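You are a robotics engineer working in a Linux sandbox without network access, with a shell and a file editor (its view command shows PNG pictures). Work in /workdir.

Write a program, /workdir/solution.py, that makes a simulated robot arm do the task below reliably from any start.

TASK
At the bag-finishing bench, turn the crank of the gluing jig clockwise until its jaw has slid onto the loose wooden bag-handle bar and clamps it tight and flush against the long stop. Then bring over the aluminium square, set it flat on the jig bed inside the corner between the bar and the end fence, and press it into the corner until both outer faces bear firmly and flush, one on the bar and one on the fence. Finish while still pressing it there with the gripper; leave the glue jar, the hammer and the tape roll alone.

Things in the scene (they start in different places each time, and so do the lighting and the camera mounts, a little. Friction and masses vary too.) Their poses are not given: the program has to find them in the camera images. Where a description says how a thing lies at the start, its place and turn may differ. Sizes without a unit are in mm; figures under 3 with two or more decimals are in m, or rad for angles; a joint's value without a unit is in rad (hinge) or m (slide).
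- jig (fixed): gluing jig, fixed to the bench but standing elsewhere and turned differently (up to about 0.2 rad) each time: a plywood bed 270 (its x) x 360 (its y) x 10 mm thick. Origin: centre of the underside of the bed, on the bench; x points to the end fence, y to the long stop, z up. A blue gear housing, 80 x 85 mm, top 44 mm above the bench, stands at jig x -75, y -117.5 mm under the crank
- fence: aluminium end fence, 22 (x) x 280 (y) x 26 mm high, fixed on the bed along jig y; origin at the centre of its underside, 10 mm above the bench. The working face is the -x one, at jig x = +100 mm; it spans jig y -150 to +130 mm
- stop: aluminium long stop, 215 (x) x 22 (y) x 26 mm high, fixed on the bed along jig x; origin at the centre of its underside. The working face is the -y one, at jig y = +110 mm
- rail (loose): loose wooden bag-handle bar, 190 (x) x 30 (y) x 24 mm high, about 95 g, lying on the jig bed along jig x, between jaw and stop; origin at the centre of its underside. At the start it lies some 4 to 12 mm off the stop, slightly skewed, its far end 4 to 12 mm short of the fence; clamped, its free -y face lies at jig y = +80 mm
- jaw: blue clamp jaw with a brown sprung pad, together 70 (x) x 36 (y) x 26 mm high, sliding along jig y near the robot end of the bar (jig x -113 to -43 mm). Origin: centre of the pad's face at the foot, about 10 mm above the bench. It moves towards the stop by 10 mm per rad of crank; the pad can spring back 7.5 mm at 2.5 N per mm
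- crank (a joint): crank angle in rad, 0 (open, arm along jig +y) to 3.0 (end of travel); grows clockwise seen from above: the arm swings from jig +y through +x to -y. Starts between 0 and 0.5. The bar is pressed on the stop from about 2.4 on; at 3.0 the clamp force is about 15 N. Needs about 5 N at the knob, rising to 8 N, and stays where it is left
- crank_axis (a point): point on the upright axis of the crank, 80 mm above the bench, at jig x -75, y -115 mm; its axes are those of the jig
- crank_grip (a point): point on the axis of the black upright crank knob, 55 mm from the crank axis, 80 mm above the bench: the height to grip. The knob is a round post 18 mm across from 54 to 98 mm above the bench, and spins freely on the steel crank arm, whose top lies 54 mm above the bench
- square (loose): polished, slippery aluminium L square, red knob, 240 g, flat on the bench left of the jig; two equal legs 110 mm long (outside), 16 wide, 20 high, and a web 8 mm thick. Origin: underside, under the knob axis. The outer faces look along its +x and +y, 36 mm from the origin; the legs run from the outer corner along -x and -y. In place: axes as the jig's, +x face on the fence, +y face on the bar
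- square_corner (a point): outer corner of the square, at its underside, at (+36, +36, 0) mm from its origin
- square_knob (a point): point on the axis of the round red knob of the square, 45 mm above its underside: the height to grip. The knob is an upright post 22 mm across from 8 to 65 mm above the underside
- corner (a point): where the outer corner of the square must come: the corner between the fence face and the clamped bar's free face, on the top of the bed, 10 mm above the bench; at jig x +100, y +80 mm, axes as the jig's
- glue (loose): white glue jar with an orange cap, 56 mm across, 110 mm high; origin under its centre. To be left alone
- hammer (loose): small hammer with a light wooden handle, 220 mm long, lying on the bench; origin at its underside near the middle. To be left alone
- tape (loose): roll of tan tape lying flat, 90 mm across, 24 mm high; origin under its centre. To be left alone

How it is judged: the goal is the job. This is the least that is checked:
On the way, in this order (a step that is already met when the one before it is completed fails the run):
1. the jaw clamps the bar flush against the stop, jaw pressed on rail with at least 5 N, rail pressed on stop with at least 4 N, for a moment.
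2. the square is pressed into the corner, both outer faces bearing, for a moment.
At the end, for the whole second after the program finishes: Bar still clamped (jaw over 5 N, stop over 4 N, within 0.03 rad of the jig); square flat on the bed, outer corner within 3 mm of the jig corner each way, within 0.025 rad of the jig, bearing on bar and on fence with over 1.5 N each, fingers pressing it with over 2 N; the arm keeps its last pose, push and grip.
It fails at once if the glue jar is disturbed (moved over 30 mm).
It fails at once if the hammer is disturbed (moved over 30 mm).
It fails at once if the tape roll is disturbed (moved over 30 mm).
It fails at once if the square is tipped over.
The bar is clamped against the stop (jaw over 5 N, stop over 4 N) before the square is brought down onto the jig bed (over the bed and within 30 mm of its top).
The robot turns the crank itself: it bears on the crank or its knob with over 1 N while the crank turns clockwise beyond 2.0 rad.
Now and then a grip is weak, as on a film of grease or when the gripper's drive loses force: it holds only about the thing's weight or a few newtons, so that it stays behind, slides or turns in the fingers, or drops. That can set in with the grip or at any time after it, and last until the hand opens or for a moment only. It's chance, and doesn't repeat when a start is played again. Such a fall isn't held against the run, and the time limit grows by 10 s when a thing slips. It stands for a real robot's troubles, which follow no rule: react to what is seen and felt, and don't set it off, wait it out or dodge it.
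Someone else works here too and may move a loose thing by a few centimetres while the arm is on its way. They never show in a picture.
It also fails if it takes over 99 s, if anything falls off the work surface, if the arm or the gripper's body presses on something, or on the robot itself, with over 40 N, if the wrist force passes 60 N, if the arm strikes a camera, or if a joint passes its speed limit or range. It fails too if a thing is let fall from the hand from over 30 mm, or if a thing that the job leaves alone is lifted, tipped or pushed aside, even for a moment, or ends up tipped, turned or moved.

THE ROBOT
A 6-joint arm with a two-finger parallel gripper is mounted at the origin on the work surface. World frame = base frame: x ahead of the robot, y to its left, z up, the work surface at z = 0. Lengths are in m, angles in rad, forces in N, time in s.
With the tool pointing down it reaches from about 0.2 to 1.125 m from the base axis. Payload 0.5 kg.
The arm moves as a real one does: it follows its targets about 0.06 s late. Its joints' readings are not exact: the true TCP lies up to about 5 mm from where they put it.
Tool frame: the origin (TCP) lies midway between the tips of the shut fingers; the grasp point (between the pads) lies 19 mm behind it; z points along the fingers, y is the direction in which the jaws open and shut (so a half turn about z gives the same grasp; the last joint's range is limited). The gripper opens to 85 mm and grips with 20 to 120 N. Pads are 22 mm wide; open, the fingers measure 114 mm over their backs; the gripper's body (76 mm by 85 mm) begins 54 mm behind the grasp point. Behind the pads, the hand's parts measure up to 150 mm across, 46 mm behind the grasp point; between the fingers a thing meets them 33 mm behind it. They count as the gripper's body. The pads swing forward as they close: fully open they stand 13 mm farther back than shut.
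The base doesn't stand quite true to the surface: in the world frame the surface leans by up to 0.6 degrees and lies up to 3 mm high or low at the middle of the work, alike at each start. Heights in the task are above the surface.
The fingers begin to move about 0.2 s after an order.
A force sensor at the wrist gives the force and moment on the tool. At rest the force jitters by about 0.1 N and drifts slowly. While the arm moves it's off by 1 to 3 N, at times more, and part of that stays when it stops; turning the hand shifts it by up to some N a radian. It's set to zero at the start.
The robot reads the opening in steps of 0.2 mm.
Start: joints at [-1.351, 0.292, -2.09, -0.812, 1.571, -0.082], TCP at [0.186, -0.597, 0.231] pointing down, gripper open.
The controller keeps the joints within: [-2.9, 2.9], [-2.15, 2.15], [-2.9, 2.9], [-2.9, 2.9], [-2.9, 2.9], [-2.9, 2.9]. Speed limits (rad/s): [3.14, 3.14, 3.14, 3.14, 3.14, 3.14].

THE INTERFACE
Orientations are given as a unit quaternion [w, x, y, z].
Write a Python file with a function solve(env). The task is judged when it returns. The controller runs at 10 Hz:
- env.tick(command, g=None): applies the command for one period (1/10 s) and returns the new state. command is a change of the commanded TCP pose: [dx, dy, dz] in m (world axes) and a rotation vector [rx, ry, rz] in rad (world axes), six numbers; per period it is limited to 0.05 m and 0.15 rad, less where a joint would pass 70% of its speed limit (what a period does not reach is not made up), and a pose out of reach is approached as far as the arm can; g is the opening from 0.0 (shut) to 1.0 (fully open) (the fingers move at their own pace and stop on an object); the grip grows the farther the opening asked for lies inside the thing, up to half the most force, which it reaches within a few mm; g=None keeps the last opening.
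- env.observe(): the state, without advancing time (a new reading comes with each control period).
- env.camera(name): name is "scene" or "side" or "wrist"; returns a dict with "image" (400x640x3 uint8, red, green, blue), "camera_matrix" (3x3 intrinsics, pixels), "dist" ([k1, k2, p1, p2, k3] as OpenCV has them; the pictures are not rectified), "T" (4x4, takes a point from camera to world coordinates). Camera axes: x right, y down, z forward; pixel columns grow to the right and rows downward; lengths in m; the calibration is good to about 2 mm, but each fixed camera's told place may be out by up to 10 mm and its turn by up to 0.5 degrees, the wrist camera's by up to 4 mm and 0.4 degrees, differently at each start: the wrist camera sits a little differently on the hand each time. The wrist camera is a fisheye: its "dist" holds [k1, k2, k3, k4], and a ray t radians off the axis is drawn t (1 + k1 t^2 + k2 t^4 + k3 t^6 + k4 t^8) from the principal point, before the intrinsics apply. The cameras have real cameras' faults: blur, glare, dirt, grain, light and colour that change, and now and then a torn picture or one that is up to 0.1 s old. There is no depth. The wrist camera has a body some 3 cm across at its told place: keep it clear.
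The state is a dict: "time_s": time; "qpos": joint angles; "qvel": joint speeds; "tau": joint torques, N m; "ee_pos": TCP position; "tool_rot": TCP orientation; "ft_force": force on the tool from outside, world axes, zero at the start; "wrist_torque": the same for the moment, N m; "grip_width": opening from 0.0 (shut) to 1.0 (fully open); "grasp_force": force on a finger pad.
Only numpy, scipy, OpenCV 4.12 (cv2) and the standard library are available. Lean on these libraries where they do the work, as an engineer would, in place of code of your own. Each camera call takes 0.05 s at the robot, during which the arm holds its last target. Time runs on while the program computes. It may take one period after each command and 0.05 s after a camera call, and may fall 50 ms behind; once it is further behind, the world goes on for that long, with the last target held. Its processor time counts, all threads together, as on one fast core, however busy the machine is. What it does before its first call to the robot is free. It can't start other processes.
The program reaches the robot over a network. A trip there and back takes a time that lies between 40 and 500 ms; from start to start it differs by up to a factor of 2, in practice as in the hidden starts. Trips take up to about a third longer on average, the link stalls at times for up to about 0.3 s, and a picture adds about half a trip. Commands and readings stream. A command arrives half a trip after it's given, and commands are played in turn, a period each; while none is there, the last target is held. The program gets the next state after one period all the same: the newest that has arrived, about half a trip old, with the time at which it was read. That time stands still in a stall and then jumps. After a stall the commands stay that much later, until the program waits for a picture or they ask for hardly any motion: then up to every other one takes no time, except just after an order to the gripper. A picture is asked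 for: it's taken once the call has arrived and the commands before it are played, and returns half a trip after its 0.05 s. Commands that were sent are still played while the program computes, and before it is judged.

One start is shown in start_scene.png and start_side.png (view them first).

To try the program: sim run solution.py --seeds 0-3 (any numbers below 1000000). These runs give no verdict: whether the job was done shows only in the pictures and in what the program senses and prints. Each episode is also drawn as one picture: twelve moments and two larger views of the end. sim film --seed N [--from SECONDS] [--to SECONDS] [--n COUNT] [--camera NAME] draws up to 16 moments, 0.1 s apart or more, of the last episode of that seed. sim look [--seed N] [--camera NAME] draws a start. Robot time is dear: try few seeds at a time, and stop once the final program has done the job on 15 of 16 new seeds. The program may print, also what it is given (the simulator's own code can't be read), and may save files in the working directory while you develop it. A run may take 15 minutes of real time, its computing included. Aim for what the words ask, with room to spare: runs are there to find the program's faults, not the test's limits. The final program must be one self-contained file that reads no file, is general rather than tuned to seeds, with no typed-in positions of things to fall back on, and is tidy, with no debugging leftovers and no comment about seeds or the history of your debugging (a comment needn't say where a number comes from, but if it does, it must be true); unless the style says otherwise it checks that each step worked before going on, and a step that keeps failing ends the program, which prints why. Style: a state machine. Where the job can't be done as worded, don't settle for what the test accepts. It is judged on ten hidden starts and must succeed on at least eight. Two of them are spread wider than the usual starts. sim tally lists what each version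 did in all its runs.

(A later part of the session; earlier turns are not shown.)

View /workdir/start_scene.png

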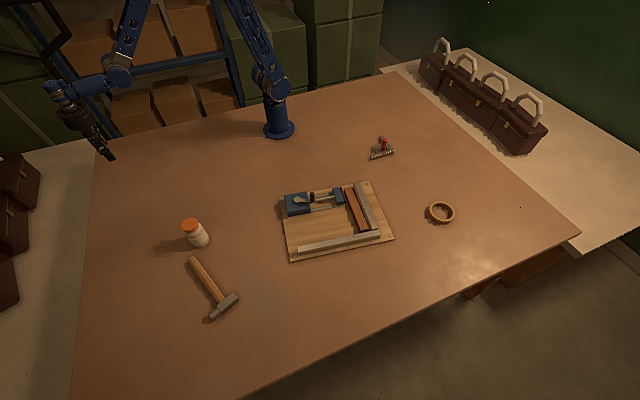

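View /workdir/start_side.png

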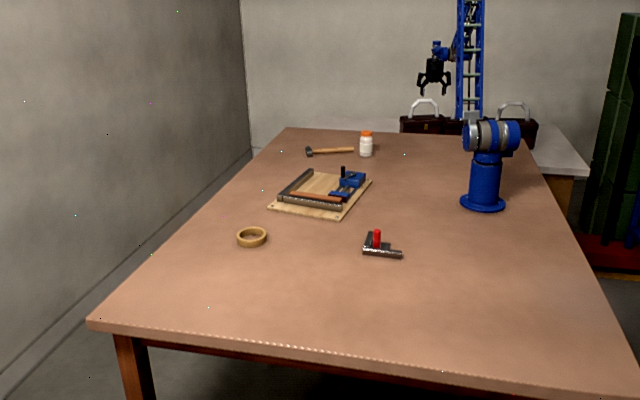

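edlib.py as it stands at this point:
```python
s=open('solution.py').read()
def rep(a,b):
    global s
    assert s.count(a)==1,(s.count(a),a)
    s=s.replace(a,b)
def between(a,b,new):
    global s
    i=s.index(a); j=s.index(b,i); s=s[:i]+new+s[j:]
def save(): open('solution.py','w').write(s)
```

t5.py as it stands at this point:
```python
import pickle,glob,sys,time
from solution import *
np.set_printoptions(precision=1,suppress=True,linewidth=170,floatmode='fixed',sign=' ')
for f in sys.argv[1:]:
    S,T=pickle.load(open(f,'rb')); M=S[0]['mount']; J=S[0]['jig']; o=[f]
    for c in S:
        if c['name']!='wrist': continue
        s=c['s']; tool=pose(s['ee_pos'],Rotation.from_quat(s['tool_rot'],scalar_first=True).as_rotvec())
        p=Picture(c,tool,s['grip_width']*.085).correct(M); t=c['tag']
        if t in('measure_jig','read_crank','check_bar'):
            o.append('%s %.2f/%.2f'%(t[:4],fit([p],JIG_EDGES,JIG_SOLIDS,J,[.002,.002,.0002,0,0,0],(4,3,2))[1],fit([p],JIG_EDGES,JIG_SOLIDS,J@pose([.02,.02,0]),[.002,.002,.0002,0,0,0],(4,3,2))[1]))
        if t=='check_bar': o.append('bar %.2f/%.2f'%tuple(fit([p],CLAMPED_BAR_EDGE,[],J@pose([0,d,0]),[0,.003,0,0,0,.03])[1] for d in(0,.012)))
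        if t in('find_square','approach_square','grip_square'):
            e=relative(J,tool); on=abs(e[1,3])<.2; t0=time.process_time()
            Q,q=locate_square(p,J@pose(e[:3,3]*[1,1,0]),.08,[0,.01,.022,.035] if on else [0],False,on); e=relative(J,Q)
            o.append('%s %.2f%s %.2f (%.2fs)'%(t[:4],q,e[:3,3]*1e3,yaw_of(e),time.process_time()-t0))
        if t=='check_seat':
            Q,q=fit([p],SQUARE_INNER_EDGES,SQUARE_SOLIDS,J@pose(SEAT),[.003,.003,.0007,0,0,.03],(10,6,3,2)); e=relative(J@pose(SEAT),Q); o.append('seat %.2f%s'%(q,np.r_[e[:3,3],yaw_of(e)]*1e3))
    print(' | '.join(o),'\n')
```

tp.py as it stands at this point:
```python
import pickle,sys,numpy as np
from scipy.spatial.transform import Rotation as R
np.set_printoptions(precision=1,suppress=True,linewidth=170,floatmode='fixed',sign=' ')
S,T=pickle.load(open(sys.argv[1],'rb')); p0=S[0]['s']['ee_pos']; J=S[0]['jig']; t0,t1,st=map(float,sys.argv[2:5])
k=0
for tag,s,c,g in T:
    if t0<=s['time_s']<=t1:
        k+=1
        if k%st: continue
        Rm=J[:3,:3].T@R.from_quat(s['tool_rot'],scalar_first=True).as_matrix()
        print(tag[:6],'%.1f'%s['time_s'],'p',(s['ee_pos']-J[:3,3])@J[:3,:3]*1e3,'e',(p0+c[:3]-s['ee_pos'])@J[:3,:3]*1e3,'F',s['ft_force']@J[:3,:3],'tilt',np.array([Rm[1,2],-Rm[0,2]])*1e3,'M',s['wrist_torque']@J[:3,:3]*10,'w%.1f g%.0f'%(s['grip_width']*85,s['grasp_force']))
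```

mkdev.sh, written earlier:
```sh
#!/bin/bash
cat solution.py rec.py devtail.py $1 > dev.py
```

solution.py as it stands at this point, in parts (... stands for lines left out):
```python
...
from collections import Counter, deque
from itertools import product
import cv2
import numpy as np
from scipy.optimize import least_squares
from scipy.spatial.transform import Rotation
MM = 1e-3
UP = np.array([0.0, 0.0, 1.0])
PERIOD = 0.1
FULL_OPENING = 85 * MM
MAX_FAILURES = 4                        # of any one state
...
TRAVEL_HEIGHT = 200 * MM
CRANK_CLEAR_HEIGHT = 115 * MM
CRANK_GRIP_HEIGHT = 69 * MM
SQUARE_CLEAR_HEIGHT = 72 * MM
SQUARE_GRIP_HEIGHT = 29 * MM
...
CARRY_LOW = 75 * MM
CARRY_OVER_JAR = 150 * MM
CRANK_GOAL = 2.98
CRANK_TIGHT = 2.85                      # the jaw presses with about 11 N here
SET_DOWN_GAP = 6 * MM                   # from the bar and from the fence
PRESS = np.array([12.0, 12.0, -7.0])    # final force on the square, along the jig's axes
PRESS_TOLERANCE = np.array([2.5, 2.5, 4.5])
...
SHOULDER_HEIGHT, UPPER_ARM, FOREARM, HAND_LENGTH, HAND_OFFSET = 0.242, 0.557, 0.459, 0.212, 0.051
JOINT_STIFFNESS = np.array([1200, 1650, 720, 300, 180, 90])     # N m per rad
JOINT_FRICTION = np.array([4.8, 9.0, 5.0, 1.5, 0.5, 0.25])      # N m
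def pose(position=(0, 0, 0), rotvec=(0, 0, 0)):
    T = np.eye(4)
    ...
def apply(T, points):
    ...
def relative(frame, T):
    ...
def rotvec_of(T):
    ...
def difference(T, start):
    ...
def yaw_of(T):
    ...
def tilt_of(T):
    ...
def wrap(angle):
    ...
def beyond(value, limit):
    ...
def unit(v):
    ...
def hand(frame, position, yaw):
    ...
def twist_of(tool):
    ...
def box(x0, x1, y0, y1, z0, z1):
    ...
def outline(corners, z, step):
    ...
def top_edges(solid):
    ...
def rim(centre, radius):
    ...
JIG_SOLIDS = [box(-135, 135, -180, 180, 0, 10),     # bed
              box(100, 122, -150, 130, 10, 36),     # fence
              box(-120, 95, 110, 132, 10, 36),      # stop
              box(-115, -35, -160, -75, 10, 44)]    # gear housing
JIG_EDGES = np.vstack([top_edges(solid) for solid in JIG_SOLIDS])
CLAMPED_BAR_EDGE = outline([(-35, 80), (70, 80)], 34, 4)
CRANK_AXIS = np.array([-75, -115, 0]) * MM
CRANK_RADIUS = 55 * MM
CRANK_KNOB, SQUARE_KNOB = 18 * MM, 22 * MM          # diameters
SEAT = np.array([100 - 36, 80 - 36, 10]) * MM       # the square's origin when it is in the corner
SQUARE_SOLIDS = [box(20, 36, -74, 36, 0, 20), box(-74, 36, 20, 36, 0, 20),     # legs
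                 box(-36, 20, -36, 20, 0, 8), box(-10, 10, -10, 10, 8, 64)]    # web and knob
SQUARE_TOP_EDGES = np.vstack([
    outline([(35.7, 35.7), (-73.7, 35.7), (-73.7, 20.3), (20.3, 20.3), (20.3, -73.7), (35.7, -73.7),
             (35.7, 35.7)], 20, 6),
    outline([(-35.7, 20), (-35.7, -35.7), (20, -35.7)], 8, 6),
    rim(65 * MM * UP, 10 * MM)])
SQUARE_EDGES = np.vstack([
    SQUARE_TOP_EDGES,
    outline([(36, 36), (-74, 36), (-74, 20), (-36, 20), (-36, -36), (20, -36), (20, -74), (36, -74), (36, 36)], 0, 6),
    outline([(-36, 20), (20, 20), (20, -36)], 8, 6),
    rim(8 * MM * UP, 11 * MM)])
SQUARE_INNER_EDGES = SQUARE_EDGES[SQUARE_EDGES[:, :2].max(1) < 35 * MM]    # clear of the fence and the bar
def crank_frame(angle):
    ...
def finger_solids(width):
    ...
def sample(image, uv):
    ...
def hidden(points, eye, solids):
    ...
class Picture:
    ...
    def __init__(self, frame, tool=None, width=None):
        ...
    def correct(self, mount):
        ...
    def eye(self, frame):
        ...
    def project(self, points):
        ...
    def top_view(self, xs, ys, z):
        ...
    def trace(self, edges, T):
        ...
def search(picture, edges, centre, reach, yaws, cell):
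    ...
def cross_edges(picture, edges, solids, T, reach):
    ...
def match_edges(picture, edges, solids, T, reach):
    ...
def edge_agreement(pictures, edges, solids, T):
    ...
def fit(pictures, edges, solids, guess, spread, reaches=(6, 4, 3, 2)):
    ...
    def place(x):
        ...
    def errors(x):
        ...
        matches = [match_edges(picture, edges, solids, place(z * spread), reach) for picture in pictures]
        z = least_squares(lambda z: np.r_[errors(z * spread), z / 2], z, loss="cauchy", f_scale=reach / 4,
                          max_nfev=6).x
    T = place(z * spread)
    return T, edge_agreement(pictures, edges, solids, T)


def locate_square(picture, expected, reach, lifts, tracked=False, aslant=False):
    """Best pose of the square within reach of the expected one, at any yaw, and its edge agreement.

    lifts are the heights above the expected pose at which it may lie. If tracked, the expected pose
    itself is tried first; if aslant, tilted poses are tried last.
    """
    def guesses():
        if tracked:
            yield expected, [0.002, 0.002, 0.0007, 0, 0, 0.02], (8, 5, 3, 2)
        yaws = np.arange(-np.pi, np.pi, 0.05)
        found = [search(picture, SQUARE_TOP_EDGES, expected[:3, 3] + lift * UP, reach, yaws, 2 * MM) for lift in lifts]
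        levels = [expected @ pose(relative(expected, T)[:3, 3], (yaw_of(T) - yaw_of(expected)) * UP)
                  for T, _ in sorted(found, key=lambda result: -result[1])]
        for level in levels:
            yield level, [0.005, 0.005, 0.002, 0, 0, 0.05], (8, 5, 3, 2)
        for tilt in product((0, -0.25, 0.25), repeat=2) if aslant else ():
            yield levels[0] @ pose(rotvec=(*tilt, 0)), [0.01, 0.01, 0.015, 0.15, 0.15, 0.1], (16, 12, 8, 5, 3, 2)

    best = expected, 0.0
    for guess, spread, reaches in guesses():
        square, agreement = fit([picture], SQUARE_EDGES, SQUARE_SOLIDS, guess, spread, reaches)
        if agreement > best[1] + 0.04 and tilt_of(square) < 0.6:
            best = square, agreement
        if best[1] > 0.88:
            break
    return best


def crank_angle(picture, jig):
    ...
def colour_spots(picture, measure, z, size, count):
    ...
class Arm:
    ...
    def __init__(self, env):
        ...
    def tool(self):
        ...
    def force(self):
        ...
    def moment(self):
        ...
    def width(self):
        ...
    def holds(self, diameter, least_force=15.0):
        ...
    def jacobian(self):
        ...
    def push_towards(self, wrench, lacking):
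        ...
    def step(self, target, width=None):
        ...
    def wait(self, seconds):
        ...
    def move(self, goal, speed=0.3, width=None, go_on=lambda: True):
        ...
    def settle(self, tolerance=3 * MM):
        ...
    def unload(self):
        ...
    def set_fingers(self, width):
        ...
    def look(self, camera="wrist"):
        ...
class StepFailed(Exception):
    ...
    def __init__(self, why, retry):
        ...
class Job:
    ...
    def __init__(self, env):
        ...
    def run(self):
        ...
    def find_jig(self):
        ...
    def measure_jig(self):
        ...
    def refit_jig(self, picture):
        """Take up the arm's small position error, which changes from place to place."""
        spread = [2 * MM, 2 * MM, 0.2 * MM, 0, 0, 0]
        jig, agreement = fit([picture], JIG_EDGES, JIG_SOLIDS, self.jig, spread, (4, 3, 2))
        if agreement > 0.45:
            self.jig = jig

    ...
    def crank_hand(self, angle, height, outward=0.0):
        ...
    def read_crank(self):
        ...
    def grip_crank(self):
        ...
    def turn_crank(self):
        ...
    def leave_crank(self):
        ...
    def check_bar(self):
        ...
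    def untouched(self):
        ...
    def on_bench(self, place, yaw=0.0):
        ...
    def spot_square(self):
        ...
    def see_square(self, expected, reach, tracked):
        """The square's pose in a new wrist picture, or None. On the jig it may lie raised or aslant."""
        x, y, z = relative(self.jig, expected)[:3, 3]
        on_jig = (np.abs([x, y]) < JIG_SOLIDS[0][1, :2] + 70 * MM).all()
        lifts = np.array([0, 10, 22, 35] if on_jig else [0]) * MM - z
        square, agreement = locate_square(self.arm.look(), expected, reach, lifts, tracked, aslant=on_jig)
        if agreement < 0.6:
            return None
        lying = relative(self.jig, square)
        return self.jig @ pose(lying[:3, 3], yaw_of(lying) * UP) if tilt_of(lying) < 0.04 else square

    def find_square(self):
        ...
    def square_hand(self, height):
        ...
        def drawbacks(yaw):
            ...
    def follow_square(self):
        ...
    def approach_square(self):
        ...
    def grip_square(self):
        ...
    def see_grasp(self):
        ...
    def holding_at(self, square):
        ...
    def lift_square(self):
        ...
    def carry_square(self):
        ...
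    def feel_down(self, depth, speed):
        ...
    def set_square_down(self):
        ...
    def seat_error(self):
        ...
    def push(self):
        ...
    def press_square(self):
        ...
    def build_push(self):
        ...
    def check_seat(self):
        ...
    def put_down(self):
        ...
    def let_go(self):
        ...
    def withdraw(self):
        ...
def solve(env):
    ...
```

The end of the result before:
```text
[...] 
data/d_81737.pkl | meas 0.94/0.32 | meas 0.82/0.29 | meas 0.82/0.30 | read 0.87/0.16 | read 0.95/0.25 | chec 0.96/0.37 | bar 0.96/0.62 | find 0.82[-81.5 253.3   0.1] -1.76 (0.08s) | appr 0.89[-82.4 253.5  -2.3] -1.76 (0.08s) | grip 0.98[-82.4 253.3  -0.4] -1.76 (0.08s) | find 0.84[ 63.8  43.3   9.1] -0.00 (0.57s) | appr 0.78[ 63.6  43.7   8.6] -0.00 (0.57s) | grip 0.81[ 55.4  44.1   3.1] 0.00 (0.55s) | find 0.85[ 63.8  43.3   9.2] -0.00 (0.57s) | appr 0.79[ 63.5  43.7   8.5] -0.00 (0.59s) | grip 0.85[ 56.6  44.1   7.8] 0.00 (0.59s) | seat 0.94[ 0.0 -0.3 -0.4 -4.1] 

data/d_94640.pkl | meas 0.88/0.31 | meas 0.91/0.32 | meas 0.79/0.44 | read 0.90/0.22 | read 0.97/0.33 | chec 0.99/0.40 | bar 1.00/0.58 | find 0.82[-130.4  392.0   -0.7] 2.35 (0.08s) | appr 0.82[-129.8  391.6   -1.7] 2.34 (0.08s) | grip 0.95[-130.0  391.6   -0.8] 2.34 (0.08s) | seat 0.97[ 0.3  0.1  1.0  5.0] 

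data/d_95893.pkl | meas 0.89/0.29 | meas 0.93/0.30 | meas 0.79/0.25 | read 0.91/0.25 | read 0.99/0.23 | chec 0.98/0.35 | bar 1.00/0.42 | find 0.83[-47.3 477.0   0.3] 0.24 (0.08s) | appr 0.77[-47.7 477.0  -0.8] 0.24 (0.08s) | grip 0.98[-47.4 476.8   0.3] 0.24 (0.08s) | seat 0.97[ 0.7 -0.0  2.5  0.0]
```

```bash
cd /workdir; cat > ed4.py <<'E'
from edlib import *
rep("lifts, tracked=False, aslant=False):","lifts, tracked, on_jig=False):")
rep('''itself is tried first; if aslant, tilted poses are tried last.
''','''itself is tried first. On the jig its outer faces may be hidden, and it may lie aslant.
''')
rep("repeat=2) if aslant else ():","repeat=2) if on_jig and best[1] < 0.78 else ():")
rep('''    best = expected, 0.0
''','''    best, edges = (expected, 0.0), SQUARE_INNER_EDGES if on_jig else SQUARE_EDGES
''')
rep("fit([picture], SQUARE_EDGES, SQUARE_SOLIDS, guess","fit([picture], edges, SQUARE_SOLIDS, guess")
rep("tracked, aslant=on_jig)","tracked, on_jig)")
rep("if agreement > 0.45:","if agreement > 0.55:")
save()
E
python3 ed4.py; OMP_NUM_THREADS=1 python3 t5.py data/d_01910.pkl data/d_72624.pkl data/d_81737.pkl | tr '|' '\n' | grep -E "find|appr|grip"; sed -i 's/len(SQUARE_EDGES):.sq./&/' devtail.py; ./mkdev.sh;  sim run dev.py --seeds 7-10
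```

```text
 find 0.89[-45.6 351.2   0.1] -2.33 (0.08s) 
 appr 0.81[-45.4 350.9  -2.3] -2.33 (0.09s) 
 grip 0.96[-45.7 350.7  -1.2] -2.34 (0.08s) 
 find 0.88[ 63.9  44.1   9.7] -0.00 (0.32s) 
 appr 0.86[ 64.2  44.1   8.9] -0.00 (0.31s) 
 grip 0.96[ 64.2  44.0   9.2] 0.00 (0.26s) 
 find 0.85[-138.0  449.6    0.9] 0.53 (0.09s) 
 appr 0.93[-138.6  449.3   -1.3] 0.53 (0.08s) 
 grip 0.93[-139.2  448.8   -2.4] 0.54 (0.08s) 
 find 0.93[ 63.8  43.6   8.9] 0.00 (0.26s) 
 appr 0.86[ 63.7  44.0   8.3] -0.01 (0.31s) 
 grip 0.92[ 63.5  44.0   8.8] 0.00 (0.26s) 
 find 0.82[-81.5 253.3   0.1] -1.76 (0.08s) 
 appr 0.89[-82.4 253.5  -2.3] -1.76 (0.08s) 
 grip 0.98[-82.4 253.3  -0.4] -1.76 (0.08s) 
 find 0.94[ 64.0  43.3   9.6] -0.00 (0.26s) 
 appr 0.92[ 63.7  43.5   8.5] -0.01 (0.25s) 
 grip 0.94[ 63.8  43.7   9.5] -0.00 (0.26s) 
 find 0.95[ 64.0  43.3   9.7] -0.00 (0.26s) 
 appr 0.89[ 63.7  43.5   8.4] -0.01 (0.26s) 
 grip 0.94[ 63.9  43.7   9.5] -0.00 (0.28s) 
seed 7: ran (53.9 s, 0.94 s of it while the program computed)
  peaks (forces smoothed over 0.04 s; joint_speed as a share of its limit): {'wrist_N': 20.6, 'joint_speed': 0.39}
  printed:
     7.5 measure_jig  jig 0.84[ 1.8 -1.2  2.9 -8.2]
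     9.2 read_crank  jig 0.87[-0.8 -0.7 -0.1 -0. ] | crank 0.400 0.69
     19.1 turn_crank 2.990 
     22.5 read_crank  jig 0.95[-0.   0.1 -0.   0. ] | crank 3.013 0.82
     25.0 check_bar  jig 0.99[ 1.1  0.6  0.  -0. ] | bar 1.00[ 0.   0.1 -0.  -1.3]
     25.2 spot_square jar [ 406. -408.] leads [array([510., 244.]), array([302.,  80.])] 
     27.7 find_square  sq 0.87[  0.2  -1.3  -0.2 -24.1]
     30.3 approach_square  sq 0.81[-0.5  0.6 -0.8  0.9] | sq 0.81[-0.5  0.6 -1.4 26.7]
     33.4 grip_square yaw -1.31 at [-46.3 370.1  -0.7] sq 0.94[ 0.1 -0.   0.5  0.4]
     34.4 lift_square  sq 0.96[ 0.  -0.1 -0.4 -2.2]
     37.9 carry_square  sq 0.96[-0.2 -0.3 -0.1  2.6]
     42.3 set_square_down err [-5.5 -7.1 -0.7] rot [-2.3 -3.4 -0.5] push [ 2.2 -0.  -5.9] Mz -0.01 sq 0.97[ 0.3  0.4  0.8 -2.1]
     43.1 press_square err [-3.2 -6.7 -0.8] rot [-4.  -5.  -4.6] push [  4.2   1.8 -13.2] Mz 0.01 
     51.7 build_push err [-0.4  0.1 -0.7] rot [ 1.1 -6.1  0.2] push [12.1 10.9 -8.5] Mz -0.07 
     52.5 check_seat err [-0.4  0.1 -0.7] rot [ 1.1 -6.1  0.1] push [12.1 11.  -8.4] Mz -0.05 sqi 0.95[ 0.1 -0.3 -0.2 -4.2]
    Done at 52.5 s: the bar is clamped and the square is pressed home.
    saved data/d_51453.pkl
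seed 8: ran (54.81 s, 1.08 s of it while the program computed)
  peaks (forces smoothed over 0.04 s; joint_speed as a share of its limit): {'wrist_N': 20.54, 'joint_speed': 0.41}; upsets: ['square was moved 16 mm at 31.2 s']
  printed:
     8.2 measure_jig  jig 0.86[ 2.5 -0.4  2.3 10.2]
     10.1 read_crank  jig 0.87[ 0.1 -1.2  0.3 -0. ] | crank 0.050 0.81
     20.8 turn_crank 3.002 
     24.3 read_crank  jig 0.94[ 0.   0.4 -0.2 -0. ] | crank 3.013 0.81
     27.0 check_bar  jig 0.99[-0.6  0.9  0.  -0. ] | bar 1.00[-0.   0.9 -0.  -3.3]
     27.2 spot_square jar [998. 464.] leads [array([534., 404.]), array([342., 216.])] 
     29.9 find_square  sq 0.91[-0.7 -0.5 -1.2  2. ]
     34.5 approach_square  sq 0.32[-0.1 -1.7 -2.1 -0.4] | sq 0.77[-0.8 -0.   0.6  2.7]
    34.5 s, approach_square: the square has moved
     35.6 approach_square  sq 0.80[ 0.3  0.1 -0.8 -4.5] | sq 0.78[-1.5  0.9 -0.4 -1.9]
     38.7 grip_square yaw -2.74 at [ 43.7 445.4  -2. ] sq 0.95[-1.2  0.5 -1.6  6.9]
     39.8 lift_square  sq 0.97[ 0.2 -0.4  0.3 -3.7]
     45.2 carry_square  sq 1.00[-0.   0.1  1.   1.2]
     49.8 set_square_down err [-6.  -6.8 -1.4] rot [-2.  -2.2  0.1] push [ 1.1  0.1 -3.3] Mz 0.07 sq 0.99[-0.   0.3 -0.6  3. ]
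     50.6 press_square err [-4.  -6.5 -1.5] rot [-2.7 -5.3 -6.8] push [  3.6   1.3 -11.8] Mz 0.02 
     52.6 build_push err [-0.4  1.  -1.5] rot [ 1.9 -6.6  0.9] push [10.2  9.7 -5.5] Mz 0.01 
     53.3 check_seat err [-0.4  1.  -1.4] rot [ 2.1 -6.7  0.9] push [10.3 10.  -5.5] Mz 0.02 sqi 0.94[ 0.3  0.6 -0.1 -9.2]
    Done at 53.3 s: the bar is clamped and the square is pressed home.
    saved data/d_28297.pkl
seed 9: ran (56.31 s, 1.07 s of it while the program computed)
  peaks (forces smoothed over 0.04 s; joint_speed as a share of its limit): {'wrist_N': 22.14, 'joint_speed': 0.43}; upsets: ['square was moved 22 mm at 29.7 s']
  printed:
     8.3 measure_jig  jig 0.86[-0.1  1.3  3.8  8.2]
     10.2 read_crank  jig 0.92[-0.3 -0.9 -0.2 -0. ] | crank 0.000 0.73
     20.6 turn_crank 2.984 
     24.0 read_crank  jig 1.00[-0.1  0.1  0.2  0. ] | crank 2.963 0.79
     26.6 check_bar  jig 0.94[ 0.5  0.8 -0.2 -0. ] | bar 1.00[-0.   0.7  0.  -5.6]
     26.8 spot_square jar [ 438. -388.] leads [array([422., 236.]), array([370., 184.])] 
     28.8 find_square  sq 0.85[-0.3 -0.1 -1.8 18.3]
     31.6 approach_square  sq 0.28[ -0.6   1.7  -7.5 -38.9] | sq 0.70[-0.2  1.3 -1.8 14.1]
    31.6 s, approach_square: the square has moved
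     32.8 approach_square  sq 0.79[-0.3  0.3 -0.8  2.3] | sq 0.80[ -0.3   0.3  -2.4 -33.6]
     35.8 grip_square yaw -1.47 at [-206.8  283.2   -2.4] sq 0.95[-0.1  0.2 -0.1  3.2]
     36.9 lift_square  sq 0.92[-0.2 -0.6 -0.4 -2.6]
     40.5 carry_square  sq 0.93[-0.1 -0.6 -0.7 -2. ]
     45.6 set_square_down err [-6.1 -6.5 -3.1] rot [-2.1 -1.9  0.6] push [ 0.7  0.1 -2.8] Mz 0.02 sq 0.91[-0.2  0.2 -0.3 -3.2]
     46.5 press_square err [-2.4 -6.  -3.1] rot [-3.3 -3.9 -3.9] push [ 2.5  1.3 -7.8] Mz 0.00 
     54.2 build_push err [-1.3  0.  -3.1] rot [ 2.2 -4.4 -1.8] push [ 13.3  11.  -11.4] Mz -0.13 
     54.9 check_seat err [-1.3  0.  -3.1] rot [ 2.2 -4.5 -1.8] push [ 13.4  11.1 -11.5] Mz -0.13 sqi 0.95[-0.4 -0.1 -0.3  0.5]
    Done at 54.9 s: the bar is clamped and the square is pressed home.
    saved data/d_24608.pkl
seed 10: ran (47.03 s, 0.99 s of it while the program computed)
  peaks (forces smoothed over 0.04 s; joint_speed as a share of its limit): {'wrist_N': 20.0, 'joint_speed': 0.39}
  printed:
     8.4 measure_jig  jig 0.86[ 3.3 -4.  -0.  -0.6]
     10.2 read_crank  jig 0.90[-0.2 -0.6  0.2 -0. ] | crank 0.188 0.86
     20.2 turn_crank 2.983 
     23.7 read_crank  jig 0.96[-0.2 -0.2 -0.1  0. ] | crank 2.975 0.85
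     26.2 check_bar  jig 0.97[ 0.5  0.8 -0.2 -0. ] | bar 1.00[ 0.   0.7  0.  -4. ]
     26.6 spot_square jar [666. 364.] leads [array([426., 340.]), array([358., 304.])] 
     29.0 find_square  sq 0.92[ 0.3  0.4 -0.5  2.7]
     30.7 approach_square  sq 0.80[-0.6  0.1 -1.5 -2.1] | sq 0.80[-0.6  0.1 -2.1  0.4]
     33.9 grip_square yaw 1.06 at [-165.2  301.9   -2.2] sq 0.96[-0.4  0.1 -0.1  3.8]
     34.9 lift_square  sq 0.95[-0.1 -0.1 -0.4 -1.6]
     38.4 carry_square  sq 0.97[ 0.1 -0.4  1.2  8.1]
     42.8 set_square_down err [-5.3 -6.4 -0.9] rot [-1.5 -3.2  0.5] push [ 1.   0.4 -4. ] Mz 0.02 sq 1.00[ 0.   0.1 -0.3 -5.4]
     43.6 press_square err [-2.3 -4.  -1. ] rot [-2.  -4.7 -0.3] push [  1.9   2.  -10.4] Mz 0.02 
     44.9 build_push err [-0.4 -0.3 -0.9] rot [-0.2 -5.3  1.2] push [11.2 10.6 -5.7] Mz -0.03 
     45.6 check_seat err [-0.4 -0.3 -0.9] rot [-0.3 -5.2  1.2] push [11.  10.9 -5.6] Mz -0.05 sqi 0.95[-0.2 -0.5 -0.7 -3.2]
    Done at 45.6 s: the bar is clamped and the square is pressed home.
    saved data/d_19783.pkl
seed 7 drawn, picture: /workdir/pics/film_18_7.png
seed 8 drawn, picture: /workdir/pics/film_18_8.png
seed 9 drawn, picture: /workdir/pics/film_18_9.png
seed 10 drawn, picture: /workdir/pics/film_18_10.png
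4 run
```

```bash
cd /workdir; python3 tp.py data/d_51453.pkl 42.8 52 3 | cut -c1-150;  python3 tp.py data/d_24608.pkl 46.2 54.5 3 | cut -c1-150; cat > t6.py <<'E'
import pickle,glob
from solution import *
ims=[]
for f in sorted(glob.glob('data/d_*')):
    S,T=pickle.load(open(f,'rb')); c=[c for c in S if c['tag']=='spot_square'][0]; p=Picture(c)
    xs, ys = np.arange(0.15, 1.0, .004), np.arange(-0.8, 0.8, .004)
    t=p.top_view(xs,ys,.11); m=t[...,1]/3+t[...,2]/2
    G=lambda m,s:cv2.GaussianBlur(m,(0,0),s)
    d=G(m,3.5)-G(m,12); i,j=np.nonzero(d==cv2.dilate(d,np.ones((21,21)))); k=np.argsort(-d[i,j])[:3]
    t=p.top_view(xs,ys,.045); m=t[...,1]/3-np.maximum(t[...,2]/2,0); r=G(m,1.8)-G(m,6); i2,j2=np.nonzero(r==cv2.dilate(r,np.ones((21,21)))); k2=np.argsort(-r[i2,j2])[:3]
    print(f,[(int(xs[i[a]]*1e3),int(ys[j[a]]*1e3),round(float(d[i[a],j[a]]),2)) for a in k],[(int(xs[i2[a]]*1e3),int(ys[j2[a]]*1e3),round(float(r[i2[a],j2[a]]),2)) for a in k2])
    ims.append(c['image'])
cv2.imwrite('o.png',np.vstack([np.hstack(ims[i:i+3]) for i in (0,3,6)])[...,::-1])
E
python3 t6.py
```

View /workdir/o.png

```text
press_ 43.0 p [ 59.6  36.6  38.4] e [ 4.5  6.5 -1.9] F [-4.9 -0.8 11.6] tilt [-5.9 -6.4] M [-0.5  8.1 -0.0] w20.2 g60
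build_ 43.3 p [ 62.5  38.0  38.4] e [ 4.5  6.3  0.7] F [-1.5 -1.5  3.7] tilt [-6.6 -6.9] M [-1.7  3.0  0.4] w20.2 g59
build_ 43.6 p [ 63.7  41.2  38.4] e [ 5.3  4.2  2.2] F [-7.3 -3.9  5.5] tilt [-4.5 -7.6] M [-7.0 13.3  0.2] w20.2 g60
build_ 43.9 p [ 63.7  41.8  38.4] e [ 6.4  4.8  2.7] F [-9.7 -4.9  6.9] tilt [-4.7 -7.5] M [-8.8 17.7 -0.0] w20.2 g60
build_ 44.2 p [ 63.7  42.4  38.4] e [ 6.6  5.3  2.8] F [-10.6  -5.5   7.8] tilt [-4.1 -7.5] M [-10.2  19.8  -0.0] w20.2 g60
build_ 44.5 p [ 63.7  42.9  38.4] e [ 6.7  5.8  2.9] F [-11.7  -6.1   9.2] tilt [-3.2 -7.5] M [-11.7  22.0  -0.1] w20.2 g60
build_ 44.8 p [ 63.7  43.4  38.4] e [ 6.9  6.1  3.3] F [-12.8  -6.6  10.2] tilt [-2.2 -7.6] M [-13.3  24.0  -0.3] w20.2 g60
build_ 45.1 p [ 63.7  43.6  38.4] e [ 7.1  6.5  3.5] F [-13.6  -8.0  10.8] tilt [-1.8 -7.7] M [-15.6  25.1  -0.3] w20.2 g60
build_ 45.4 p [ 63.7  43.7  38.4] e [ 7.3  6.9  3.9] F [-13.6  -8.7  10.7] tilt [-1.6 -7.7] M [-16.9  25.5  -0.4] w20.2 g60
build_ 45.7 p [ 63.7  43.7  38.4] e [ 7.5  7.2  4.1] F [-13.7  -9.3  10.8] tilt [-1.5 -7.7] M [-18.2  26.1  -0.3] w20.2 g60
build_ 46.0 p [ 63.7  43.7  38.4] e [ 7.7  7.4  4.5] F [-13.8  -9.6  10.9] tilt [-1.4 -7.7] M [-18.9  26.1  -0.2] w20.2 g60
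build_ 46.3 p [ 63.7  43.7  38.4] e [ 7.9  7.5  4.8] F [-13.9  -9.9  10.9] tilt [-1.4 -7.7] M [-19.4  26.2  -0.2] w20.2 g60
build_ 46.6 p [ 63.7  43.7  38.4] e [ 8.0  7.7  5.1] F [-13.8  -9.9  10.8] tilt [-1.4 -7.7] M [-19.4  26.2  -0.3] w20.2 g60
build_ 46.9 p [ 63.7  43.7  38.4] e [ 8.2  7.7  5.3] F [-14.0 -10.2  10.9] tilt [-1.3 -7.8] M [-20.1  26.3  -0.3] w20.2 g60
build_ 47.2 p [ 63.7  43.7  38.4] e [ 8.3  7.8  5.6] F [-13.9 -10.2  10.8] tilt [-1.3 -7.8] M [-20.0  26.4  -0.3] w20.2 g60
build_ 47.5 p [ 63.7  43.7  38.4] e [ 8.5  7.8  6.0] F [-13.9 -10.2  10.9] tilt [-1.3 -7.7] M [-20.0  26.6  -0.2] w20.2 g60
build_ 47.8 p [ 63.7  43.7  38.4] e [ 8.7  7.9  6.3] F [-14.0 -10.5  10.9] tilt [-1.2 -7.7] M [-20.6  26.5  -0.2] w20.2 g60
build_ 48.1 p [ 63.7  43.7  38.4] e [ 8.8  7.9  6.5] F [-14.0 -10.5  10.8] tilt [-1.3 -7.8] M [-20.6  26.4  -0.3] w20.2 g60
build_ 48.4 p [ 63.7  43.7  38.4] e [ 8.9  7.9  6.9] F [-14.0 -10.5  10.8] tilt [-1.2 -7.8] M [-20.6  26.5  -0.3] w20.2 g60
build_ 48.7 p [ 63.7  43.7  38.4] e [ 9.1  7.9  7.2] F [-14.1 -10.5  10.9] tilt [-1.2 -7.7] M [-20.6  26.4  -0.3] w20.2 g60
build_ 49.0 p [ 63.7  43.7  38.4] e [ 9.2  7.9  7.5] F [-14.0 -10.5  10.8] tilt [-1.2 -7.7] M [-20.6  26.5  -0.2] w20.2 g60
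build_ 49.3 p [ 63.7  43.7  38.4] e [ 9.4  7.9  7.8] F [-14.0 -10.5  10.7] tilt [-1.2 -7.7] M [-20.6  26.5  -0.1] w20.2 g60
build_ 49.6 p [ 63.7  43.7  38.4] e [ 9.5  7.9  8.1] F [-14.0 -10.5  10.8] tilt [-1.2 -7.7] M [-20.7  26.5  -0.2] w20.2 g60
build_ 49.9 p [ 63.7  43.7  38.4] e [ 9.7  7.9  8.4] F [-14.0 -10.4  10.8] tilt [-1.2 -7.7] M [-20.6  26.5  -0.3] w20.2 g60
build_ 50.2 p [ 63.7  43.7  38.4] e [ 9.9  8.0  8.7] F [-14.0 -10.5  10.8] tilt [-1.3 -7.7] M [-20.6  26.6  -0.2] w20.2 g60
build_ 50.5 p [ 63.7  43.7  38.4] e [ 10.0   8.0   9.0] F [-14.0 -10.5  10.9] tilt [-1.2 -7.8] M [-20.5  26.4  -0.2] w20.2 g60
build_ 50.8 p [ 63.7  43.7  38.4] e [ 10.2   8.0   9.2] F [-14.0 -10.5  10.9] tilt [-1.2 -7.7] M [-20.7  26.6  -0.2] w20.2 g60
build_ 51.1 p [ 63.7  43.7  38.4] e [ 10.3   8.0   9.5] F [-14.0 -10.4  10.8] tilt [-1.2 -7.8] M [-20.6  26.5  -0.3] w20.2 g60
build_ 51.4 p [ 63.7  43.7  38.4] e [ 10.4   8.0   9.8] F [-14.0 -10.5  10.8] tilt [-1.2 -7.8] M [-20.5  26.5  -0.1] w20.2 g60
build_ 51.7 p [ 63.7  43.7  38.4] e [ 10.6   8.0  10.1] F [-12.1 -10.6   6.1] tilt [-1.2 -7.7] M [-20.8  23.0  -0.2] w20.2 g60
press_ 46.5 p [ 62.4  38.6  38.3] e [ 2.6  5.5 -1.1] F [-2.7 -0.9  4.8] tilt [-5.8 -5.5] M [-1.4  5.5  0.1] w20.2 g60
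build_ 46.8 p [ 63.5  39.8  38.3] e [ 4.7  5.9  1.9] F [-6.3 -4.1  6.0] tilt [-6.9 -4.8] M [-6.9 11.8 -0.4] w20.2 g60
build_ 47.0 p [ 63.5  40.5  38.3] e [ 6.0  6.6  2.7] F [-8.6 -5.0  6.9] tilt [-7.0 -4.7] M [-8.6 15.7 -0.6] w20.2 g60
build_ 47.4 p [ 63.5  41.1  38.2] e [ 7.0  7.1  3.6] F [-9.8 -5.3  7.5] tilt [-6.1 -4.6] M [-9.7 18.2 -0.9] w20.2 g60
build_ 47.7 p [ 63.5  41.8  38.2] e [ 7.5  7.4  4.1] F [-11.3  -6.1   7.8] tilt [-4.8 -4.9] M [-11.3  21.1  -0.9] w20.2 g60
build_ 48.0 p [ 63.5  42.3  38.2] e [ 7.8  7.8  4.4] F [-12.0  -6.6   8.6] tilt [-3.8 -4.9] M [-12.7  23.0  -1.1] w20.2 g60
build_ 48.3 p [ 63.5  42.7  38.3] e [ 8.3  8.1  4.8] F [-13.3  -7.0   8.8] tilt [-3.1 -5.2] M [-13.9  25.2  -0.9] w20.2 g60
build_ 48.6 p [ 63.6  43.2  38.2] e [ 8.6  8.4  5.2] F [-14.5  -7.4   8.9] tilt [-2.3 -5.5] M [-14.9  27.5  -1.2] w20.2 g60
build_ 48.9 p [ 63.5  43.6  38.2] e [ 8.6  8.6  5.4] F [-15.2  -7.9   9.4] tilt [-1.7 -5.5] M [-16.0  28.9  -1.2] w20.2 g60
build_ 49.2 p [ 63.5  43.9  38.2] e [ 8.6  8.9  5.6] F [-15.8  -8.1   9.9] tilt [-1.2 -5.5] M [-16.7  29.9  -1.2] w20.2 g60
build_ 49.5 p [ 63.6  44.1  38.2] e [ 6.0  9.4  4.5] F [-16.3  -8.3  10.3] tilt [-0.7 -5.5] M [-17.5  30.8  -1.2] w20.2 g60
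build_ 49.8 p [ 63.6  44.4  38.2] e [ 5.2  9.7  4.4] F [-16.7  -8.8  10.7] tilt [-0.3 -5.6] M [-18.3  31.5  -1.1] w20.2 g60
build_ 50.1 p [ 63.6  44.4  38.2] e [  4.9  10.0   4.5] F [-16.7  -9.2  10.7] tilt [-0.4 -5.5] M [-18.8  31.5  -1.3] w20.2 g60
build_ 50.4 p [ 63.5  44.4  38.2] e [  4.7  10.2   4.7] F [-16.7  -9.8  10.7] tilt [-0.4 -5.5] M [-19.9  31.7  -1.3] w20.2 g60
build_ 50.7 p [ 63.6  44.4  38.2] e [  4.6  10.4   4.9] F [-15.2  -9.9  10.2] tilt [-0.4 -5.6] M [-20.1  29.0  -1.3] w20.2 g60
build_ 51.0 p [ 63.6  44.4  38.3] e [  4.6  10.5   5.2] F [-15.3 -10.2  10.3] tilt [-0.3 -5.7] M [-20.8  29.1  -1.1] w20.2 g60
build_ 51.2 p [ 63.6  44.4  38.2] e [  4.7  10.6   5.5] F [-15.4 -10.2  10.3] tilt [-0.3 -5.6] M [-20.8  29.1  -1.0] w20.2 g60
build_ 51.6 p [ 63.5  44.4  38.2] e [  4.8  10.7   5.8] F [-15.4 -10.2  10.3] tilt [-0.3 -5.6] M [-20.7  29.1  -1.0] w20.2 g60
build_ 51.9 p [ 63.5  44.4  38.2] e [  4.9  10.7   6.2] F [-15.4 -10.5  10.3] tilt [-0.2 -5.6] M [-21.3  29.4  -1.1] w20.2 g60
build_ 52.2 p [ 63.5  44.4  38.2] e [  4.9  10.8   6.5] F [-15.4 -10.5  10.3] tilt [-0.2 -5.6] M [-21.3  29.4  -1.0] w20.2 g60
build_ 52.5 p [ 63.6  44.4  38.3] e [  5.0  10.7   6.8] F [-15.4 -10.4  10.3] tilt [-0.2 -5.7] M [-21.3  29.1  -1.1] w20.2 g60
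build_ 52.8 p [ 63.6  44.4  38.2] e [  5.1  10.7   7.1] F [-15.4 -10.5  10.3] tilt [-0.2 -5.6] M [-21.2  29.3  -1.1] w20.2 g60
build_ 53.1 p [ 63.6  44.4  38.2] e [  5.1  10.8   7.4] F [-15.4 -10.4  10.3] tilt [-0.3 -5.6] M [-21.3  29.3  -1.0] w20.2 g60
build_ 53.4 p [ 63.5  44.4  38.2] e [  5.3  10.8   7.8] F [-15.4 -10.5  10.2] tilt [-0.2 -5.5] M [-21.3  29.2  -1.1] w20.2 g60
build_ 53.7 p [ 63.6  44.4  38.2] e [  5.3  10.8   8.0] F [-15.3 -10.5  10.2] tilt [-0.2 -5.6] M [-21.4  29.3  -1.1] w20.2 g60
build_ 54.0 p [ 63.6  44.4  38.2] e [  5.3  10.8   8.3] F [-15.4 -10.5  10.2] tilt [-0.2 -5.7] M [-21.2  29.3  -1.0] w20.2 g60
check_ 54.5 p [ 63.6  44.4  38.2] e [  5.4  10.8   8.6] F [-13.6 -10.6   8.6] tilt [-0.3 -6.0] M [-21.5  26.1  -0.9] w20.2 g60
data/d_01910.pkl [(662, 372, 0.44), (194, 32, 0.38), (150, 160, 0.26)] [(558, 260, 0.44), (270, 40, 0.24), (414, 4, 0.2)]
data/d_19783.pkl [(670, 360, 0.29), (202, 200, 0.2), (470, 300, 0.19)] [(426, 340, 0.46), (358, 304, 0.12), (410, 244, 0.1)]
data/d_24608.pkl [(438, -387, 0.39), (150, 336, 0.24), (150, 180, 0.23)] [(370, 184, 0.12), (422, 236, 0.1), (422, 100, 0.09)]
data/d_28297.pkl [(706, 360, 0.29), (998, 472, 0.26), (998, 376, 0.24)] [(534, 404, 0.45), (354, 76, 0.17), (346, 216, 0.15)]
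data/d_51453.pkl [(406, -407, 0.4), (210, -59, 0.19), (550, 208, 0.15)] [(510, 244, 0.43), (302, 80, 0.09), (430, -239, 0.07)]
data/d_72624.pkl [(418, -423, 0.43), (998, -459, 0.24), (190, -79, 0.23)] [(498, 312, 0.37), (386, -135, 0.23), (150, -11, 0.18)]
data/d_81737.pkl [(470, -379, 0.41), (194, 252, 0.2), (214, 384, 0.18)] [(494, 320, 0.43), (342, 168, 0.14), (442, -51, 0.13)]
data/d_94640.pkl [(654, 440, 0.24), (186, 44, 0.23), (530, -135, 0.13)] [(430, 308, 0.26), (634, 472, 0.13), (458, -199, 0.09)]
data/d_95893.pkl [(682, 384, 0.42), (506, 380, 0.21), (150, 164, 0.21)] [(454, 440, 0.51), (670, 84, 0.1), (510, 44, 0.1)]
```

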